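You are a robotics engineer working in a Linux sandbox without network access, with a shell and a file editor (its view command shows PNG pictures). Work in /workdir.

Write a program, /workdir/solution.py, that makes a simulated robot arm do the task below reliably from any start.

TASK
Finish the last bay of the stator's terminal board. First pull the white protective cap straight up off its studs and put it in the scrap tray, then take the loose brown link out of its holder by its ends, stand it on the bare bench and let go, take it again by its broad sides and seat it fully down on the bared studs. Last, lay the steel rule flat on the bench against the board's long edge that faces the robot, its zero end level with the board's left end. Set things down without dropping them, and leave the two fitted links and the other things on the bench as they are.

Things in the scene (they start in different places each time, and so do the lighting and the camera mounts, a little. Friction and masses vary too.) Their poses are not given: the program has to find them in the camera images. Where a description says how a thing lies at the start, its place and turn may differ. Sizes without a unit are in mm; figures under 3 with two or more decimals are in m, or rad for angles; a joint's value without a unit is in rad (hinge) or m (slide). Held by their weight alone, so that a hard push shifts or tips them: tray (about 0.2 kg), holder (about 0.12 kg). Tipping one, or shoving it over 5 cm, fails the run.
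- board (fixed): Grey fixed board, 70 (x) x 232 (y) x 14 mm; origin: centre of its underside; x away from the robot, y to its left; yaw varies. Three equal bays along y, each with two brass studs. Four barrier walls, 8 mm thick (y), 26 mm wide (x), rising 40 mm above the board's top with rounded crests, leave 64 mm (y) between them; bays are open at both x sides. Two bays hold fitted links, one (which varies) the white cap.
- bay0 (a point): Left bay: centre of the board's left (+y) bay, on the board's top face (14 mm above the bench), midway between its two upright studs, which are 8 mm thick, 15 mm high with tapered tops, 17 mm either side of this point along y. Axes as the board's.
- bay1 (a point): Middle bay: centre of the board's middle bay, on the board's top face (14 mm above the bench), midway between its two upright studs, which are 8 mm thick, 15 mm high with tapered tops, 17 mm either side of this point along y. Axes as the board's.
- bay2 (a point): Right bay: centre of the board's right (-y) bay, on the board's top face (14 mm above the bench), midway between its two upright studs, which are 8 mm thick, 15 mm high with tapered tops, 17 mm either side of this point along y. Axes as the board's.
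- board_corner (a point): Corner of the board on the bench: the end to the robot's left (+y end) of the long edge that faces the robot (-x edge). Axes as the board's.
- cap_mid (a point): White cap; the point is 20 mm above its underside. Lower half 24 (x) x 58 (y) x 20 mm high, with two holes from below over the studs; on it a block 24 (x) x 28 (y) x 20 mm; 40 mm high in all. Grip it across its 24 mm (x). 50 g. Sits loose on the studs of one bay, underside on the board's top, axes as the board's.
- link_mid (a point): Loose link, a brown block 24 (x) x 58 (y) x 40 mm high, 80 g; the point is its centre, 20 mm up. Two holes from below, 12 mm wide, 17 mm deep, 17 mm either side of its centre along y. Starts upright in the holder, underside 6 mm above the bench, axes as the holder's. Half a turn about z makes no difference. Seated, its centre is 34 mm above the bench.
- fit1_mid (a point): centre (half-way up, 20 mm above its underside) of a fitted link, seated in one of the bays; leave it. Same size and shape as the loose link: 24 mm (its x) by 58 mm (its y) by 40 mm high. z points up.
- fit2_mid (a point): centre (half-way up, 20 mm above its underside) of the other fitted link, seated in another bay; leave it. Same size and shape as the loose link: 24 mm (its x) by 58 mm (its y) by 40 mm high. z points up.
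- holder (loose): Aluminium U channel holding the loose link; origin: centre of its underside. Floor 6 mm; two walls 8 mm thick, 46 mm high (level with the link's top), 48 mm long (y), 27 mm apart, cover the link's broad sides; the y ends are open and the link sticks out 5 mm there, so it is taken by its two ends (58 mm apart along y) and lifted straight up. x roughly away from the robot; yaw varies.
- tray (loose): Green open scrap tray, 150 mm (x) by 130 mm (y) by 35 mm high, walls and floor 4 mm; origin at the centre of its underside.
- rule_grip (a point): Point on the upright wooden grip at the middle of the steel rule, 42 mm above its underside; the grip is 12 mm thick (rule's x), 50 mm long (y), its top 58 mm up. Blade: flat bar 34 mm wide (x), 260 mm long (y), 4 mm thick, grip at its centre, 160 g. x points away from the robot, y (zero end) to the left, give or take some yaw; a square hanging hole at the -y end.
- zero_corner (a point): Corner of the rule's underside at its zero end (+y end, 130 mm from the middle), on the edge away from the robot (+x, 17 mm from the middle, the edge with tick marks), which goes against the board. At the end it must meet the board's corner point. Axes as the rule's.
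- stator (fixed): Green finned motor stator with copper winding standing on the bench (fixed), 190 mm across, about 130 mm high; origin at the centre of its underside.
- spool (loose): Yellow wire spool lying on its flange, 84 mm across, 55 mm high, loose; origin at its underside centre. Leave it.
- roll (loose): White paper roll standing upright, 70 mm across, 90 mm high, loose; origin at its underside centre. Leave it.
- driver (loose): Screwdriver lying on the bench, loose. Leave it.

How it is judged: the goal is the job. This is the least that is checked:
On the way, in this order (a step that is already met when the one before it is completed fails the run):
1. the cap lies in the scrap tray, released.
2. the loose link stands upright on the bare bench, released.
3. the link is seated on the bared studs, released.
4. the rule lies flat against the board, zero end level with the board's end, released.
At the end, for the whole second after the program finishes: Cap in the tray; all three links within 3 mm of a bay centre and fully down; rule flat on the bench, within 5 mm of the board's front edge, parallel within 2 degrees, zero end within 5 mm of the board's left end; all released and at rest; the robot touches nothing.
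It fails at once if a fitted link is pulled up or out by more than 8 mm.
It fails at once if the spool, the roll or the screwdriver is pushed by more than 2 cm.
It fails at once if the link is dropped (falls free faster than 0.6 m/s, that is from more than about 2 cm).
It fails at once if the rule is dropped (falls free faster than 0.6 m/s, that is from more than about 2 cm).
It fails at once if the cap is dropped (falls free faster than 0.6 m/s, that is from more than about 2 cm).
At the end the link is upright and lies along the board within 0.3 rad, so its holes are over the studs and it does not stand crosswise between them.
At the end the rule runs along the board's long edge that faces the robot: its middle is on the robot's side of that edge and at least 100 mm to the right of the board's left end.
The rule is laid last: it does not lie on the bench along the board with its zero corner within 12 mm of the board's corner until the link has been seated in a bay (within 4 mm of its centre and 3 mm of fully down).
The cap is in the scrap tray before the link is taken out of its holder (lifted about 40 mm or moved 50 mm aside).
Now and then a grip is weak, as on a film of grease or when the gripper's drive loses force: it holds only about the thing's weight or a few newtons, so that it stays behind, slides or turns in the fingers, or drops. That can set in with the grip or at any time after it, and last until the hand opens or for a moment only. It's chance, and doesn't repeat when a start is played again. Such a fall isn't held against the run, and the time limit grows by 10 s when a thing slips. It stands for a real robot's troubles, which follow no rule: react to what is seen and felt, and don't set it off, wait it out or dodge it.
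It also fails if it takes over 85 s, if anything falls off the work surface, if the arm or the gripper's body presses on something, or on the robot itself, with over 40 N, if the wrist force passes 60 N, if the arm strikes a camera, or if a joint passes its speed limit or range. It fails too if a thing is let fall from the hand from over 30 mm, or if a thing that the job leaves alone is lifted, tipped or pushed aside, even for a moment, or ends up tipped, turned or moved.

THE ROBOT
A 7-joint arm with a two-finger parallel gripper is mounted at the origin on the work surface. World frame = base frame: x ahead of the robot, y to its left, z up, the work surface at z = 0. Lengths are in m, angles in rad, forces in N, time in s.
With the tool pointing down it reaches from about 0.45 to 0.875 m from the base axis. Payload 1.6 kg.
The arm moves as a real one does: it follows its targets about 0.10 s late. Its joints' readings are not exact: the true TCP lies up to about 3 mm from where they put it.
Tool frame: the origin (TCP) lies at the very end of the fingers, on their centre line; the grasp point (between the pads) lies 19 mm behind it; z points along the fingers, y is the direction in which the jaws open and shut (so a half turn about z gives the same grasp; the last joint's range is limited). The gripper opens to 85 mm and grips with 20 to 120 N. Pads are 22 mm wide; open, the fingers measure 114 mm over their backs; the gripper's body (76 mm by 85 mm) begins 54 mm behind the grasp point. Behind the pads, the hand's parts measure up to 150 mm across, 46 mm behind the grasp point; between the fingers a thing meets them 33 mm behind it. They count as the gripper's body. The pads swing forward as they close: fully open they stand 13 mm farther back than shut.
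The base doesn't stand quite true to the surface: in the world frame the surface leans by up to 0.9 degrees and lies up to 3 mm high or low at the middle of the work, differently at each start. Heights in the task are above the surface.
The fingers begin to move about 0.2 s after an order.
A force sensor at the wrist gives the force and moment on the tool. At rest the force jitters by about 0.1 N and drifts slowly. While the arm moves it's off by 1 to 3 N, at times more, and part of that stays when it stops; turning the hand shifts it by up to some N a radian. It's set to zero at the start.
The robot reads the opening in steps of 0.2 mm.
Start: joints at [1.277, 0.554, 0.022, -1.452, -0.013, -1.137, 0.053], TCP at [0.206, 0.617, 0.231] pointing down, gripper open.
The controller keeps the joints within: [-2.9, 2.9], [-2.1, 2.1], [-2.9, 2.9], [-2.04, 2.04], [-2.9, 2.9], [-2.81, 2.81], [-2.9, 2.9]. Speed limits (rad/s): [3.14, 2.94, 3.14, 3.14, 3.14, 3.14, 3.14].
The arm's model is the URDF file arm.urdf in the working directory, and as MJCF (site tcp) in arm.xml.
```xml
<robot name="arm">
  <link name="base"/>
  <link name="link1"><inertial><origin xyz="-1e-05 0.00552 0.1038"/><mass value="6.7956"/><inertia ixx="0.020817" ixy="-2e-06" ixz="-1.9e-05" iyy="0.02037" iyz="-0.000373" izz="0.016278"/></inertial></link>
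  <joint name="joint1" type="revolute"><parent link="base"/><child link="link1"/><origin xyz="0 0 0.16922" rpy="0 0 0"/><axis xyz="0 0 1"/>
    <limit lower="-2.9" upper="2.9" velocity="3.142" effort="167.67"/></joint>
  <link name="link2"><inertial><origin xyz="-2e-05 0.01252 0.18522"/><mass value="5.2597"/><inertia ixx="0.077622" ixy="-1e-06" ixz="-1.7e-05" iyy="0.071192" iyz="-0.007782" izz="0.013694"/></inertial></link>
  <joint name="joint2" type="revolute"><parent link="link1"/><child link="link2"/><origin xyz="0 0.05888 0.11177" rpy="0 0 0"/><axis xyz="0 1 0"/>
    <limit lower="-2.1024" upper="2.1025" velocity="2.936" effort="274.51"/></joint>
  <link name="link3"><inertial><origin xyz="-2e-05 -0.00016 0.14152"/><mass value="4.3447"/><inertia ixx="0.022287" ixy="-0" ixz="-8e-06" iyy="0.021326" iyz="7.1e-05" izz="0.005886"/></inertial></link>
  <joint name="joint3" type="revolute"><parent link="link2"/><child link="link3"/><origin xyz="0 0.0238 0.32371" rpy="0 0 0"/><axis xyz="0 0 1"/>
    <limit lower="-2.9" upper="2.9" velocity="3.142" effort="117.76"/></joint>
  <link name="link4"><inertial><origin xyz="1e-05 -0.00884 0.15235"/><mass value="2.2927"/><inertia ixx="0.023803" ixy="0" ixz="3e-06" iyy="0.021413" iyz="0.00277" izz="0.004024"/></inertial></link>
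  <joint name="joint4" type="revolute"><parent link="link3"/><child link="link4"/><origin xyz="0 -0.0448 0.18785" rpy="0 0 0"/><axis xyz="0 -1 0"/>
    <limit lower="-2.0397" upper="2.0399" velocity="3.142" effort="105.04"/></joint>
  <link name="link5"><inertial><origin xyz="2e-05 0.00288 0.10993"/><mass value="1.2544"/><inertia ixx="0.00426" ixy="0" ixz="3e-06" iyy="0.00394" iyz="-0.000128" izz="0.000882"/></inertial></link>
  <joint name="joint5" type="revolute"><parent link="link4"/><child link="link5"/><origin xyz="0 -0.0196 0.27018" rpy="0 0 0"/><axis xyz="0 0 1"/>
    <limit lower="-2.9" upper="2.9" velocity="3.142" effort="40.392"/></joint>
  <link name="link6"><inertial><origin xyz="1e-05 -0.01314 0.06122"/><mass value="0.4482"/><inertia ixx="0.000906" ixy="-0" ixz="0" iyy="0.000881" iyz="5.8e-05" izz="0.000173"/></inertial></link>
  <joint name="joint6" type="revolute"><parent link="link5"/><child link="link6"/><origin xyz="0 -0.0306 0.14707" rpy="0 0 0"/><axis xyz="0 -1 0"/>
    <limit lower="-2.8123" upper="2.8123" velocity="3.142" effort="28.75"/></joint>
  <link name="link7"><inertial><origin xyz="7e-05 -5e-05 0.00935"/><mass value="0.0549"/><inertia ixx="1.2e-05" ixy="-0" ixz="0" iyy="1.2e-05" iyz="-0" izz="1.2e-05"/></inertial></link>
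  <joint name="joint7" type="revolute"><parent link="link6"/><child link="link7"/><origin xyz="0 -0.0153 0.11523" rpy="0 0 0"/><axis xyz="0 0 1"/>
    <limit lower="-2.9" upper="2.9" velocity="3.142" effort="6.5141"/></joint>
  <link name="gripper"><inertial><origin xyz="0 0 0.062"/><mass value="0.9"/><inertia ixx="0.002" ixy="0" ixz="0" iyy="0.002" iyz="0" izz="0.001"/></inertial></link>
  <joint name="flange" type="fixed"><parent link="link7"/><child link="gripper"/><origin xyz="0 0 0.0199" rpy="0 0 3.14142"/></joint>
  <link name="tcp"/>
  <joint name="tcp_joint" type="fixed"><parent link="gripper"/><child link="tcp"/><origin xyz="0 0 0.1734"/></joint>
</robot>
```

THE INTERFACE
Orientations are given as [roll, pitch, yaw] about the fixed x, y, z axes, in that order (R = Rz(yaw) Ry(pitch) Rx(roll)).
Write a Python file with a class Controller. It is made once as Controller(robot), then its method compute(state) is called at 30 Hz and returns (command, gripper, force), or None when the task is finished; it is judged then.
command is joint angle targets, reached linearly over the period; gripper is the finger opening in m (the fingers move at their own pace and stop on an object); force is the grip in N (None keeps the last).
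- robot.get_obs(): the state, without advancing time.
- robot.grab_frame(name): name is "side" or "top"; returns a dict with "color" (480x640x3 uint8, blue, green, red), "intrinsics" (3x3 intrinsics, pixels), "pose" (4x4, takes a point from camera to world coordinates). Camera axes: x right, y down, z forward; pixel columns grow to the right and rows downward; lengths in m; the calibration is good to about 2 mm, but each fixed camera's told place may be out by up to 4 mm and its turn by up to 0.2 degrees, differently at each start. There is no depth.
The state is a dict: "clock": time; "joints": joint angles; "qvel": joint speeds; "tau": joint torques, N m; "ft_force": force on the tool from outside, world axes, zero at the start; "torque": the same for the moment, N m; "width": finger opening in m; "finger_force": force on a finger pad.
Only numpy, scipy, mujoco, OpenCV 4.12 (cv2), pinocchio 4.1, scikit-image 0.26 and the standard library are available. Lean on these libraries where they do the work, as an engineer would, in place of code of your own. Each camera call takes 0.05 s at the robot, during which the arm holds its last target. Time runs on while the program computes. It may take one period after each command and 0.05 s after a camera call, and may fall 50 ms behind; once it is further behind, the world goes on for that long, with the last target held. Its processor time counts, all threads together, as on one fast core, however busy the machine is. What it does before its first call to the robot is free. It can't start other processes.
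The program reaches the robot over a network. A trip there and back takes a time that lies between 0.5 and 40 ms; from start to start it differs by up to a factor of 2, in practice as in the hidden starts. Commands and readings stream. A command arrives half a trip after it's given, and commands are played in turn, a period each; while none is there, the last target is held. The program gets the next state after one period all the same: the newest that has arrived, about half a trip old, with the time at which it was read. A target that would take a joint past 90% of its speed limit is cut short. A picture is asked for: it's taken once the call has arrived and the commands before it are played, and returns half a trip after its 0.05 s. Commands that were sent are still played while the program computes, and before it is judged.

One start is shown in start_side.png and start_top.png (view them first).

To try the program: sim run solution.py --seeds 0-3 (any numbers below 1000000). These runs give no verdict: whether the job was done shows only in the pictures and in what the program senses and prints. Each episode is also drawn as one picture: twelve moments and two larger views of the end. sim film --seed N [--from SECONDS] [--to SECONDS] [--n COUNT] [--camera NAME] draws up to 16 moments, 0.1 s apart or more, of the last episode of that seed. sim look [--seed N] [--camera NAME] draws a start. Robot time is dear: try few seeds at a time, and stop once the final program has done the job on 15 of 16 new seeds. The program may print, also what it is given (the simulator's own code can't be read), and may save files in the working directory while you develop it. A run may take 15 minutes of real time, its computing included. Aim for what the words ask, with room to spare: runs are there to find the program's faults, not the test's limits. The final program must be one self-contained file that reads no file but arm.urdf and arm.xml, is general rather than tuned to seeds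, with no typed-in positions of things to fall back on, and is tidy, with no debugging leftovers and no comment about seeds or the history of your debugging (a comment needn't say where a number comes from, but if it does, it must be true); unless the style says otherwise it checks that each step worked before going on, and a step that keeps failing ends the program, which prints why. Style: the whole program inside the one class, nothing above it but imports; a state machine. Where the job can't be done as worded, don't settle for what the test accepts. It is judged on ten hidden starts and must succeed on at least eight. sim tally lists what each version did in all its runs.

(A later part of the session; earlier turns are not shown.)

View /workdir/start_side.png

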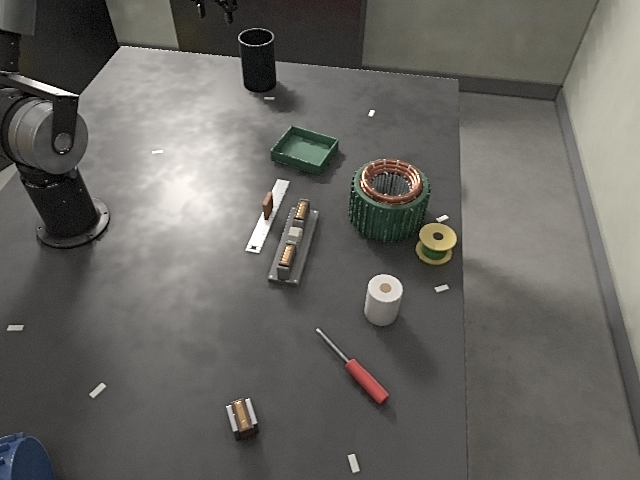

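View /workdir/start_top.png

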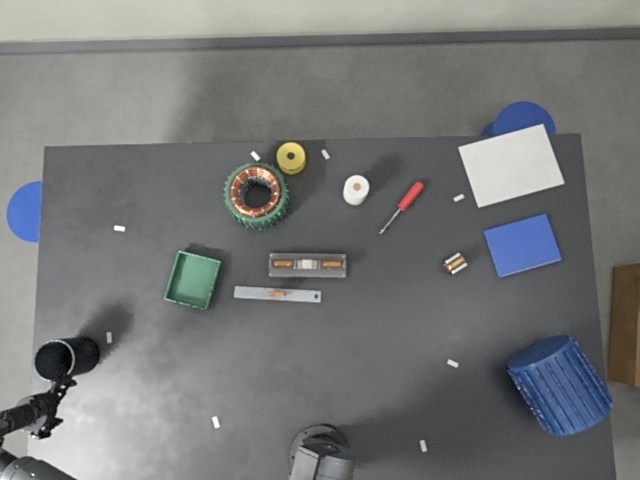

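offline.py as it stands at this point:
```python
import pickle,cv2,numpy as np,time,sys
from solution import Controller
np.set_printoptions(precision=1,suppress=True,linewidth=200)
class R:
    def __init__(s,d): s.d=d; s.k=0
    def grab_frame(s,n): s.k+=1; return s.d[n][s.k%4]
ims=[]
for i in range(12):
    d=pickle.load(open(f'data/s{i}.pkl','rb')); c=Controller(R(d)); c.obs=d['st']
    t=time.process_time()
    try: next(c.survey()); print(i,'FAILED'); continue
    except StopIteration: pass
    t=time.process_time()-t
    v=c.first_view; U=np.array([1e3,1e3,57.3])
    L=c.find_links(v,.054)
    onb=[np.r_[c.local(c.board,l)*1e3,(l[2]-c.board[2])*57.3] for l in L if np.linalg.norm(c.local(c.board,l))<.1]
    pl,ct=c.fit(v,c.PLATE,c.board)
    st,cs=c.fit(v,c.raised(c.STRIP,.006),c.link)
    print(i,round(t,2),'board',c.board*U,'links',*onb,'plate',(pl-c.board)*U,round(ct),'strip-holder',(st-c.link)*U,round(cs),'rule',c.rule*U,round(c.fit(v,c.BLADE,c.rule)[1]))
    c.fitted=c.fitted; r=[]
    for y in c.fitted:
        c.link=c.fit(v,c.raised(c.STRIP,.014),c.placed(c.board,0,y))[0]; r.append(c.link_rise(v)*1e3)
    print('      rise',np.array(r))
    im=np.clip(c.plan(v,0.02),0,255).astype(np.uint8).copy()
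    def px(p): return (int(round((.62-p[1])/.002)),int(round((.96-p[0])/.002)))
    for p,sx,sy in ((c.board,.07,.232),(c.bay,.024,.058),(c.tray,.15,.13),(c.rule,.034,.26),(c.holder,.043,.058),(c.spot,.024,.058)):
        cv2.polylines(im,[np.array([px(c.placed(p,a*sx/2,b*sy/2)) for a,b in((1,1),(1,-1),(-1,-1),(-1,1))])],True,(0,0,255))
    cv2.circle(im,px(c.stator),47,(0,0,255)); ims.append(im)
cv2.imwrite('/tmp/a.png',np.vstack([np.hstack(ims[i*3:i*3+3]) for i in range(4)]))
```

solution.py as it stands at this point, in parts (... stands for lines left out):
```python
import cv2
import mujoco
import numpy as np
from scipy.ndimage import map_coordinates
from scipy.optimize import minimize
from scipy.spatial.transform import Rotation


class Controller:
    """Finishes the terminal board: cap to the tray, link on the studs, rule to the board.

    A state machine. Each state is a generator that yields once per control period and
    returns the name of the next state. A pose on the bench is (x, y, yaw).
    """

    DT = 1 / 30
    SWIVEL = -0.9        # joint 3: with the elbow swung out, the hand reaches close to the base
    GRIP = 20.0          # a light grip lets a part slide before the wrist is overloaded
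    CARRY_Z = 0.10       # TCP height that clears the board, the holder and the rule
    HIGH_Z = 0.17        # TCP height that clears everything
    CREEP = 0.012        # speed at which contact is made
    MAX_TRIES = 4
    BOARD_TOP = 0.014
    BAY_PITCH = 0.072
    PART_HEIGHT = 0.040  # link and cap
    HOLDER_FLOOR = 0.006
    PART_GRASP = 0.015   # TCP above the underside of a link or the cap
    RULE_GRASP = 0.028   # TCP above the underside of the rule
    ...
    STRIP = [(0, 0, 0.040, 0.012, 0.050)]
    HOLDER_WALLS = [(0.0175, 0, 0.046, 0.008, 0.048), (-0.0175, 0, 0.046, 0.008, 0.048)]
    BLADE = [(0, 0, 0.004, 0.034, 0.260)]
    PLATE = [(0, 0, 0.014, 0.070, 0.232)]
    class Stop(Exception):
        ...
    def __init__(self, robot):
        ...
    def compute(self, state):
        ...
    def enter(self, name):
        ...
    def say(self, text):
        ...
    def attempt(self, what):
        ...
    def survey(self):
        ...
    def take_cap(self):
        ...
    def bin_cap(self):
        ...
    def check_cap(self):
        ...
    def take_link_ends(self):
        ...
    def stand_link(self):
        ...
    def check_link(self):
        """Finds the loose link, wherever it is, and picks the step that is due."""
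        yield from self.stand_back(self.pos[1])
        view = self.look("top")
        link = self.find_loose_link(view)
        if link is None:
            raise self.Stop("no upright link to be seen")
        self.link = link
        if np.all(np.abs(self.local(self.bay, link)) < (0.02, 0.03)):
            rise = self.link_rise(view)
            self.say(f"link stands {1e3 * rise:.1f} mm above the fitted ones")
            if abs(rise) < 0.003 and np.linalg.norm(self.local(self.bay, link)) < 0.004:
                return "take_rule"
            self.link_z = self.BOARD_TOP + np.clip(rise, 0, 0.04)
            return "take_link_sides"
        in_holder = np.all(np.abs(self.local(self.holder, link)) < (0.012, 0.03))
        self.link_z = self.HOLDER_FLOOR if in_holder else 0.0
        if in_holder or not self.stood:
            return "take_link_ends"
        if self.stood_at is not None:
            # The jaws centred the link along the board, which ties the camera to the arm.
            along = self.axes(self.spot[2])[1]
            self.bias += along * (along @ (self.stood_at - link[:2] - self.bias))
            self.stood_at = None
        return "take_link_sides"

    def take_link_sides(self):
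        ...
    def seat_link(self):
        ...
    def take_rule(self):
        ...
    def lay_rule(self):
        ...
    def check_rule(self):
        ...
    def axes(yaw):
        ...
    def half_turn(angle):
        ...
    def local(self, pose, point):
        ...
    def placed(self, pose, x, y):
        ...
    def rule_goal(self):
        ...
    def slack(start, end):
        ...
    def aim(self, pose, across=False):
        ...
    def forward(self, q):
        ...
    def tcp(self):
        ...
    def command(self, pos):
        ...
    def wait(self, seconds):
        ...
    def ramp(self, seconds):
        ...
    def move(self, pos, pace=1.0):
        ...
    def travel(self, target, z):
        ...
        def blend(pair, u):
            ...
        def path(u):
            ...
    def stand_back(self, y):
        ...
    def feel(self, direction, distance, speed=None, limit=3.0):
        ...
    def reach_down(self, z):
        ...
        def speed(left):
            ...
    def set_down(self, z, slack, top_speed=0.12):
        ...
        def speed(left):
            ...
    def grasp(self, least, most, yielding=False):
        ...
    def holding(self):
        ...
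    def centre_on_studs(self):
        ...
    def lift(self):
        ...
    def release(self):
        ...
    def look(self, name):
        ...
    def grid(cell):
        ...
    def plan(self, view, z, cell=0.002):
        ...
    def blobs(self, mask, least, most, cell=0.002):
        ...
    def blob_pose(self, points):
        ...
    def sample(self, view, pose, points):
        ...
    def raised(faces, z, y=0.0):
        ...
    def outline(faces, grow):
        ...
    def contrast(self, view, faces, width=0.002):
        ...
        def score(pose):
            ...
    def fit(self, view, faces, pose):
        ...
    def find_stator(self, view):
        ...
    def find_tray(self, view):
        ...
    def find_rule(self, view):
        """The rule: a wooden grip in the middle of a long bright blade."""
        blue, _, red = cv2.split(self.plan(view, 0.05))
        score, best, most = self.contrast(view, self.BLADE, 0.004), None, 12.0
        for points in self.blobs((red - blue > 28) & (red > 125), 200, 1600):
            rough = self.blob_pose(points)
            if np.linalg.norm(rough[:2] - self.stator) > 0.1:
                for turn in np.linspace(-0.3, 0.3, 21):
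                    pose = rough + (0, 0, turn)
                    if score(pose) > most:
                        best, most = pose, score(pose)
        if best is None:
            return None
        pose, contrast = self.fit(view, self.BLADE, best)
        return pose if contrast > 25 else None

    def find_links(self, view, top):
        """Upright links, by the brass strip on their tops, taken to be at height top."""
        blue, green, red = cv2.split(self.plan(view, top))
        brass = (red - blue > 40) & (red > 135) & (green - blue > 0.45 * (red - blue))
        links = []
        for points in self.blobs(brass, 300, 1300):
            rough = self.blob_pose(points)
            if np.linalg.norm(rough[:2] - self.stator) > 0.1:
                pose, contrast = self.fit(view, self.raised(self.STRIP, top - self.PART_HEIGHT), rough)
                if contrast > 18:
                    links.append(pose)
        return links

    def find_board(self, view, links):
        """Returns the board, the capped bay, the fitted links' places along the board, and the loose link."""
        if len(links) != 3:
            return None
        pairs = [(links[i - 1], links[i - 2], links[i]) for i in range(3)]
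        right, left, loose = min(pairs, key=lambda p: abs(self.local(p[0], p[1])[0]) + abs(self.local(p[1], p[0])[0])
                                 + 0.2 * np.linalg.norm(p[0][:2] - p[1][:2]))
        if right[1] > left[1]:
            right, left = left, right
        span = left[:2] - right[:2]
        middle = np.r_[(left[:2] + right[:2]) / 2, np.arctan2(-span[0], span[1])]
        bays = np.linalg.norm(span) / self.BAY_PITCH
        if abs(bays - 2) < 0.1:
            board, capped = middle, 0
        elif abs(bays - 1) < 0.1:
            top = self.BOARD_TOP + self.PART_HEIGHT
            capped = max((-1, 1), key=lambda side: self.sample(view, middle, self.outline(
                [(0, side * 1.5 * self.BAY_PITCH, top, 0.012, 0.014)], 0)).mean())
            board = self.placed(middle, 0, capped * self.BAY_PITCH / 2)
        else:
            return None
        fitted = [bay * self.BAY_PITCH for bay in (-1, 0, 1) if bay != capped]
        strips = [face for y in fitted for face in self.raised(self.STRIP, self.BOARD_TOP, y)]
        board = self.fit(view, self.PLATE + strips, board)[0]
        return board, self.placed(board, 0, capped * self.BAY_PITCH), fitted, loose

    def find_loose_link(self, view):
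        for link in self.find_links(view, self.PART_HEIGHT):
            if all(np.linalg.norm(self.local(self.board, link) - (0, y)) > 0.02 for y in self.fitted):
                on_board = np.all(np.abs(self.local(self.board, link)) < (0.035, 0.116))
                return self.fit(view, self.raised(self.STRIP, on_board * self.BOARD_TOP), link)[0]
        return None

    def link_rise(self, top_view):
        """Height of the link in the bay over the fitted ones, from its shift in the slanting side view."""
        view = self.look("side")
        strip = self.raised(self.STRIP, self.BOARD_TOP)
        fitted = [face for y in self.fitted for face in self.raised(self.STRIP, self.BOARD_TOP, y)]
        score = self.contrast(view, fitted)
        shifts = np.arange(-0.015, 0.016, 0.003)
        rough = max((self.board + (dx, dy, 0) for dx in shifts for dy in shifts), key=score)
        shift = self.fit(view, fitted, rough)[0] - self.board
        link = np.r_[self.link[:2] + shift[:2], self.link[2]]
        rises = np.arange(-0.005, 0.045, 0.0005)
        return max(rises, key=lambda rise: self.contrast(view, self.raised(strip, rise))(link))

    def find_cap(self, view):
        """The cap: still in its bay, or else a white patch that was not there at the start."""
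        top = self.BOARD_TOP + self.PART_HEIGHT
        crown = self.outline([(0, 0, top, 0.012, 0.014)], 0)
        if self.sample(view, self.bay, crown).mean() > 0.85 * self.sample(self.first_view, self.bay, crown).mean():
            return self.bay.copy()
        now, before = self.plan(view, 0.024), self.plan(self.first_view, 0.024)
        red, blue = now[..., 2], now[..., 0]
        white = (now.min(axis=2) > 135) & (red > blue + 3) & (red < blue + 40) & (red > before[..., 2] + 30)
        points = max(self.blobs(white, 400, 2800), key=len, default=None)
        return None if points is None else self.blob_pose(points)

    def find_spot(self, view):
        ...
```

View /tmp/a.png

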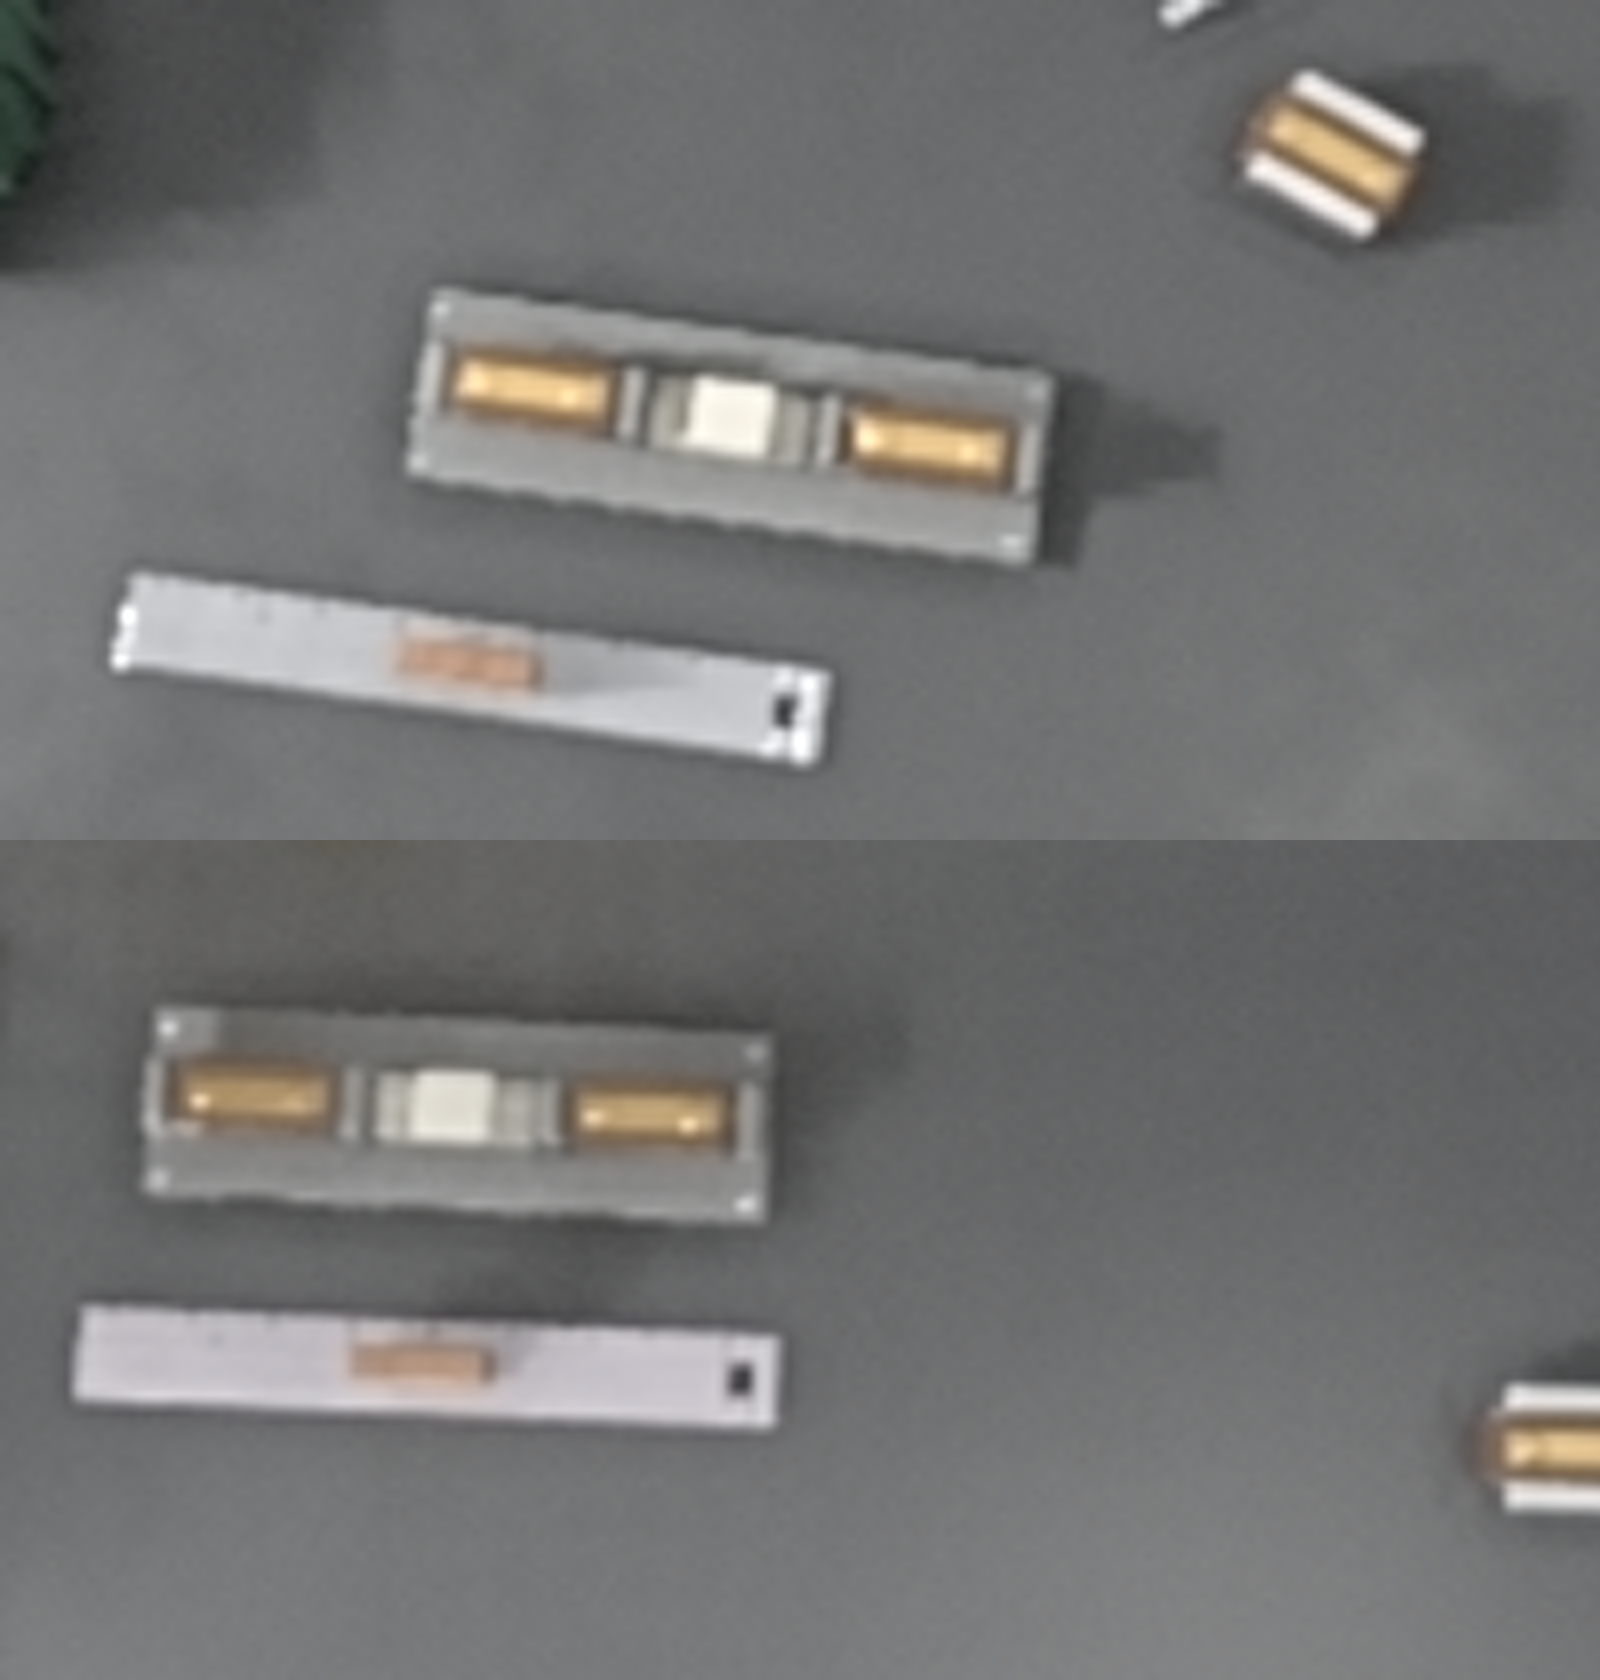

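```bash
cd /workdir; cat > off2.py <<'E'
import pickle,cv2,numpy as np,time,sys
from solution import Controller
np.set_printoptions(precision=1,suppress=True,linewidth=220)
class R:
    def __init__(s,d): s.d=d; s.k=0
    def grab_frame(s,n): s.k+=1; return s.d[n][s.k%4]
tiles=[];res={}
for i in range(12):
    d=pickle.load(open(f'data/s{i}.pkl','rb')); c=Controller(R(d)); c.obs=d['st']
    v=c.look('top'); c.stator=c.find_stator(v); L=c.find_links(v,.054)
    if i==6: print(c.stator,c.find_tray(v),c.find_rule(v),L)
    try: c.board,c.bay,c.fitted,_=c.find_board(v,L)
    except TypeError: continue
    sv=c.look('side'); row=[]
    for vv in (v,sv):
        xs,ys=np.meshgrid(np.arange(.03,-.03,-.0004),np.arange(.14,-.14,-.0004),indexing='ij'); pts=np.c_[xs.ravel(),ys.ravel(),np.full(xs.size,.054)]
        row.append(np.dstack([c.sample(dict(vv,bright=vv['image'][...,k]),c.board,pts).reshape(xs.shape) for k in range(3)]))
    tiles.append(np.hstack(row))
    for name,w in dict(rg=(0,.5,.5),r=(0,0,1),y7=(-.7,.75,.75),y1=(-1,1,.5),gb=(-2,2,0),rb=(-1.3,0,1.3)).items():
        for n,vv in (('top',v),('side',sv)):
            vv=dict(vv,bright=vv['image']@np.float32(w)); b=c.board
            if n=='side':
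                F=[f for y in c.fitted for f in c.raised(c.STRIP,.014,y)]; sc=c.contrast(vv,F); sh=np.arange(-.015,.016,.003)
                b=c.fit(vv,F,max((b+(dx,dy,0) for dx in sh for dy in sh),key=sc))[0]
            e=[c.local(c.board,c.fit(vv,c.raised(c.STRIP,.014),c.placed(b,0,y))[0])[1]-y for y in c.fitted]
            res.setdefault((n,name),[]).append(1e3*(e[1]-e[0]))
for k in sorted(res): print(k,np.array(res[k]),round(np.std(res[k]),2))
cv2.imwrite('/tmp/a.png',np.clip(np.vstack(tiles),0,255).astype(np.uint8))
E
OMP_NUM_THREADS=1 python off2.py
```

View /tmp/a.png

```text
[0.8 0.3] [ 0.5  0.4 -0.2] [ 0.4  0.1 -0. ] [array([ 0.7, -0.1, -0.1]), array([ 0.5,  0.1, -0. ]), array([ 0.5,  0. , -0. ]), array([ 0.4, -0.3, -0. ])]
('side', 'gb') [-0.3 -0.3 -0.2 -0.3 -0.8  1.4  4.1  0.4  0.1 -3.1  3.2] 1.85
('side', 'r') [-3.4 -0.1 -0.8 -0.4  0.1  1.2  1.6  1.9 -0.6  2.1 -0.5] 1.51
('side', 'rb') [-1.8 -0.3  1.2 -1.5 -1.2  0.1  3.2 -0.2  0.3  1.  -1.5] 1.41
('side', 'rg') [-2.5 -0.1 -2.  -0.5 -1.4  1.   1.7 -3.5 -0.6  1.6 -0.6] 1.57
('side', 'y1') [-0.4 -0.1  0.7 -0.5 -0.9  1.5  2.  -1.6 -0.1 -0.5 -0.4] 1.01
('side', 'y7') [-1.7 -0.2  0.1 -0.2 -4.1  1.5  1.8 -1.6 -0.4  1.7 -0.5] 1.66
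('top', 'gb') [ 0.7 -0.6  0.4 -0.5  0.2 -0.9  1.6  1.1  0.5 -0.6 -0.7] 0.81
('top', 'r') [-1.2 -0.   0.4 -0.6 -0.3 -0.4  0.5  1.9  0.4 -0.5 -1. ] 0.82
('top', 'rb') [-1.2  0.1  0.6 -1.1  0.5 -1.1  1.6  1.3  0.5 -0.4 -1.3] 1.0
('top', 'rg') [-1.1 -0.   0.3 -0.6 -0.3 -0.4  0.4  1.9  0.3 -0.6 -0.9] 0.8
('top', 'y1') [-1.  -0.1  0.3 -1.  -0.1 -0.4  0.7  1.9  0.3 -0.5 -1. ] 0.82
('top', 'y7') [-1.1 -0.   0.3 -0.6 -0.2 -0.4  0.6  1.9  0.3 -0.5 -1. ] 0.81
```

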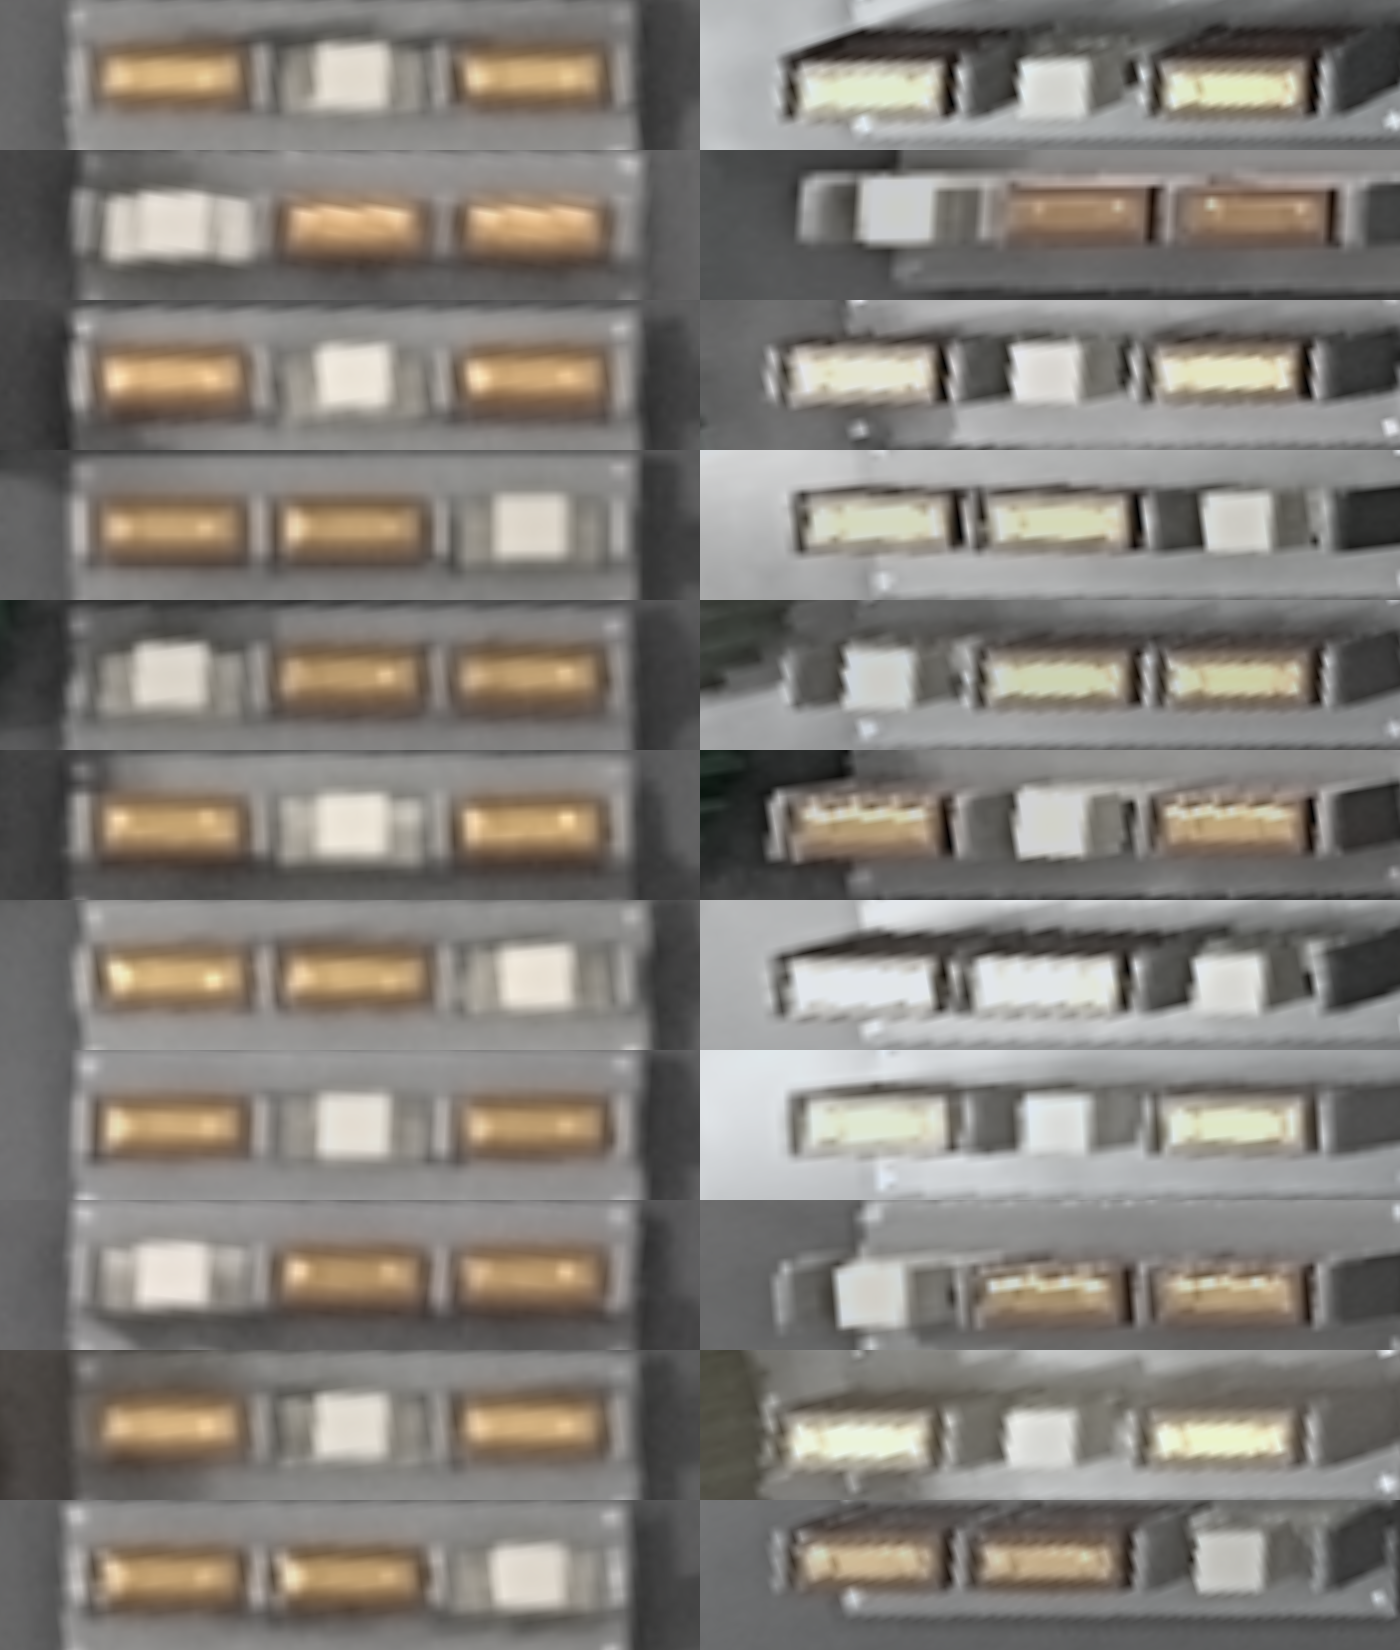

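```bash
cd /workdir; python - <<'E'
s=open('solution.py').read()
def rep(a,b):
    global s
    assert s.count(a)==1,a
    s=s.replace(a,b)
rep("""            if np.linalg.norm(rough[:2] - self.stator) > 0.1:
                pose, contrast""","""            length = np.ptp(points @ self.axes(rough[2])[1])
            if 0.036 < length < 0.066 and np.linalg.norm(rough[:2] - self.stator) > 0.1:
                pose, contrast""")
rep("""        board = self.fit(view, self.PLATE + strips, board)[0]
""","""        tops = strips + self.raised(self.CROWN, self.BOARD_TOP, capped * self.BAY_PITCH)
        board = self.fit(view, self.PLATE + tops, board)[0]
        # The walls hide the plate's ends, so the place along the board is taken from the tops alone.
        board = self.placed(board, 0, self.local(board, self.fit(view, tops, board)[0])[1])
""")
rep("""    BLADE =""","""    CROWN = [(0, 0, 0.040, 0.024, 0.028)]
    BLADE =""")
a=s.index("    def link_rise"); b=s.index("    def find_cap")
s=s[:a]+'''    def link_rise(self):
        """Height of the link in the bay over its neighbour, whose top looks the same from the side."""
        view = self.look("side")
        top = self.BOARD_TOP + self.PART_HEIGHT
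        patch = np.array([(x, y, top) for x in np.arange(-16, 17, 2) / 1e3 for y in np.arange(-32, 33, 1.5) / 1e3])
        neighbour = min((self.placed(self.board, 0, y) for y in self.fitted),
                        key=lambda pose: np.linalg.norm(pose - self.bay))
        wanted = self.sample(view, neighbour, patch)
        link = np.r_[self.link[:2], self.board[2]]
        return max(np.arange(-0.005, 0.045, 0.0005),
                   key=lambda rise: np.corrcoef(wanted, self.sample(view, link, patch + (0, 0, rise)))[0, 1])

'''+s[b:]
rep("self.link_rise(view)","self.link_rise()")
open('solution.py','w').write(s)
o=open('offline.py').read()
o=o.replace("c.fitted=c.fitted; r=[]","F=c.fitted; r=[]").replace("for y in c.fitted:","for y in F:\n        c.fitted=[k for k in F if k!=y]").replace("link_rise(v)","link_rise()")
open('offline.py','w').write(o)
E
cat > mkdev.py <<'E'
import sys
s=open('solution.py').read().replace('class Controller:','class Base:')
extra=open(sys.argv[1]).read() if len(sys.argv)>1 else ''
s+='''

import pickle,time
class Logged(Base):
    def __init__(s,robot):
        Base.__init__(s,robot); s.log=[]; s.views=[]; s.name='data/run_%d.pkl'%time.time_ns()
    def look(s,n):
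        v=Base.look(s,n); s.views.append((s.obs['clock'],s.state,n,v['camera'],v['image'].astype(np.float16))); return v
    def enter(s,n):
        Base.enter(s,n); s.dump=True
    def feel(s,d,dist,*a,**k):
        r=yield from Base.feel(s,d,dist,*a,**k)
        if r is not None or s.held: print('         feel',d.round(1),'at',(s.tcp()*1e3).round(1),None if r is None else r.round(1),'w',round(s.obs['width']*1e3,1),'ff',round(s.obs['finger_force'],1))
        return r
    def seat_link(s):
        print('         bias',(s.bias*1e3).round(1),'bay',s.bay.round(3),'spot',s.spot.round(3)); return (yield from Base.seat_link(s))
    def compute(s,st):
        r=Base.compute(s,st)
        s.log.append((s.state,st,s.pos.copy(),s.tcp(),s.opening))
        if r is None or (len(s.log)%600==0 and False):
            print(s.name); pickle.dump(dict(log=s.log,views=s.views,v={k:v for k,v in s.__dict__.items() if isinstance(v,(np.ndarray,float)) or k=='fitted'}),open(s.name,'wb'))
        return r
'''+(extra or 'class Controller(Logged): pass\n')
open('dev.py','w').write(s)
E
OMP_NUM_THREADS=1 python offline.py; python mkdev.py; sim run dev.py --seeds 0
```

View /tmp/a.png

```text
0 0.07 board [527.1 -22.5  -8.5] links [ 0.1 71.8  0. ] [  0.  -71.2   1.5] plate [-0.1  0.2  0. ] 46 strip-holder [-0.2 -0.2 -0.2] 52 rule [439.3  74.3  -8.5] 58
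      rise [-2.5  2. ]
1 0.07 board [518.9 139.    7.9] links [  0.7 -71.9  -0.5] [ 0.8  0.1 -0.1] plate [-0.8  1.1 -0.2] 37 strip-holder [ 0.1 -0.2 -0.3] 41 rule [ 440.6 -131.6    6.3] 63
      rise [-2.  1.]
2 0.07 board [706.4  11.6  -7.3] links [-0.2 73.3  0.9] [ -0. -71.   1.] plate [0.1 0.5 0. ] 51 strip-holder [-0.2 -0.4  0.5] 55 rule [449.9  -9.2   4. ] 55
      rise [-3. -0.]
3 0.09 board [610.4  40.3   1.3] links [-0.2 72.3  1.4] [0.2 0.9 0.2] plate [-0.  -0.4 -0. ] 45 strip-holder [-0.7 -0.7  1.1] 41 rule [519.4  19.7   3.6] 56
      rise [-1.  -0.5]
4 0.09 board [665.1 -65.9  -7.4] links [ 0.   0.4 -0.2] [  0.1 -71.3   0.6] plate [-0.3 -0.9  0.1] 43 strip-holder [-0.1  0.3  0.4] 46 rule [515.3 -94.2   9.9] 57
      rise [-1.  -0.5]
5 0.07 board [627.3 -20.9  -3.9] links [-0.1 72.1 -0.8] [ -0.4 -71.5  -0.1] plate [ 0.  -0.6  0.1] 41 strip-holder [-0.3 -0.4  0.3] 56 rule [526.  -29.5  -0.1] 49
      rise [-3.   1.5]
6 0.07 board [541.9  76.3  -2.2] links [ 0.3 70.9  1. ] [  0.8 -72.    1.8] plate [-0.2  1.3 -0. ] 35 strip-holder [-0.2 -0.3  0.8] 55 rule [447.6  87.2  -1.8] 62
      rise [-0.5  2. ]
7 0.07 board [524.2 125.1  -4.8] links [-0.3 73.   1. ] [-0.   0.5 -0.3] plate [0.3 2.3 0. ] 42 strip-holder [-0.2 -0.3 -0.1] 49 rule [ 411.8 -147.4   -7. ] 61
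      rise [-2.   0.5]
8 0.07 board [533.4  90.3   4.9] links [  0.  -72.1   1. ] [-0.  73.8  0.2] plate [-0.1  1.1 -0. ] 46 strip-holder [-0.1  0.5 -0.3] 43 rule [433.8 -42.7  -8.4] 64
      rise [ 0.5 -2.5]
9 0.09 board [557.   44.4   4.7] links [ -0.2 -71.1   0.2] [ 0.   1.3 -1.8] plate [-0.   0.4  0. ] 42 strip-holder [-0.  -0.2 -0.9] 43 rule [443.1   8.2  -0.5] 59
      rise [-1.  -1.5]
10 0.09 board [613.5  40.9  -6.2] links [ 0.3 72.  -0.1] [  0.5 -71.4  -0.4] plate [-0.1  0.   0. ] 37 strip-holder [ 0.1 -0.1  0.5] 56 rule [472.4  12.9   2.5] 56
      rise [-2.   1.5]
11 0.08 board [532.7 -87.2  -8. ] links [-0.1 72.   0.2] [-0.1  1.1  1. ] plate [-0.1 -1.7  0. ] 48 strip-holder [0.1 0.5 1.3] 45 rule [ 425.7 -140.4    9.2] 66
      rise [-1. -0.]
seed 0: ran (64.54 s)
  peaks (forces smoothed over 0.04 s; joint_speed as a share of its limit): {'wrist_N': 23.12, 'joint_speed': 0.66}
  printed:
      0.0 s  take_cap
             feel [ 1.  -0.1  0. ] at [523.5 -22.3  28.7] [ -2.6  -3.  -10.4] w 23.6 ff 19.7
             feel [-1.   0.1 -0. ] at [519.4 -20.9  29.3] [ 3.6 -1.7 -0. ] w 23.6 ff 20.0
     22.1 s  bin_cap
             feel [ 0.  0. -1.] at [485.8 461.7  22.8] [-0.6  0.1  3.9] w 23.6 ff 20.6
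     28.3 s  check_cap
     31.3 s  take_link_ends
     34.9 s  stand_link
             feel [ 0.  0. -1.] at [626.5 -91.5  16.6] [0.  1.  6.2] w 57.6 ff 23.0
     39.1 s  check_link
     40.3 s  take_link_sides
     45.5 s  seat_link
             bias [-5.9 -0.9] bay [ 0.527 -0.023 -0.148] spot [ 0.632 -0.092 -0.148]
             feel [ 0.  0. -1.] at [521.4 -23.9  29.7] [0.2 0.4 7.4] w 23.6 ff 23.1
     50.4 s  check_link
     51.4 s  link stands 1.5 mm above the fitted ones
     51.4 s  take_rule
     55.7 s  lay_rule
             feel [ 0.  0. -1.] at [461.9 -28.9  27.3] [-0.8  3.  15.6] w 11.7 ff 22.0
             feel [ 1.  -0.1  0. ] at [467.8 -30.2  28.9] [-3.4  1.1  0. ] w 11.7 ff 20.2
             feel [ 0.  0. -1.] at [468.  -29.5  27.3] [-1.1  0.8 14.1] w 11.7 ff 23.1
     61.8 s  check_rule
     63.1 s  rule off by -0.8 mm across, -0.8 mm along, 0.2 deg
     63.1 s  done
    data/run_1799222669787241845.pkl
seed 0 drawn, picture: /workdir/pics/film_16_0.png
1 run
```

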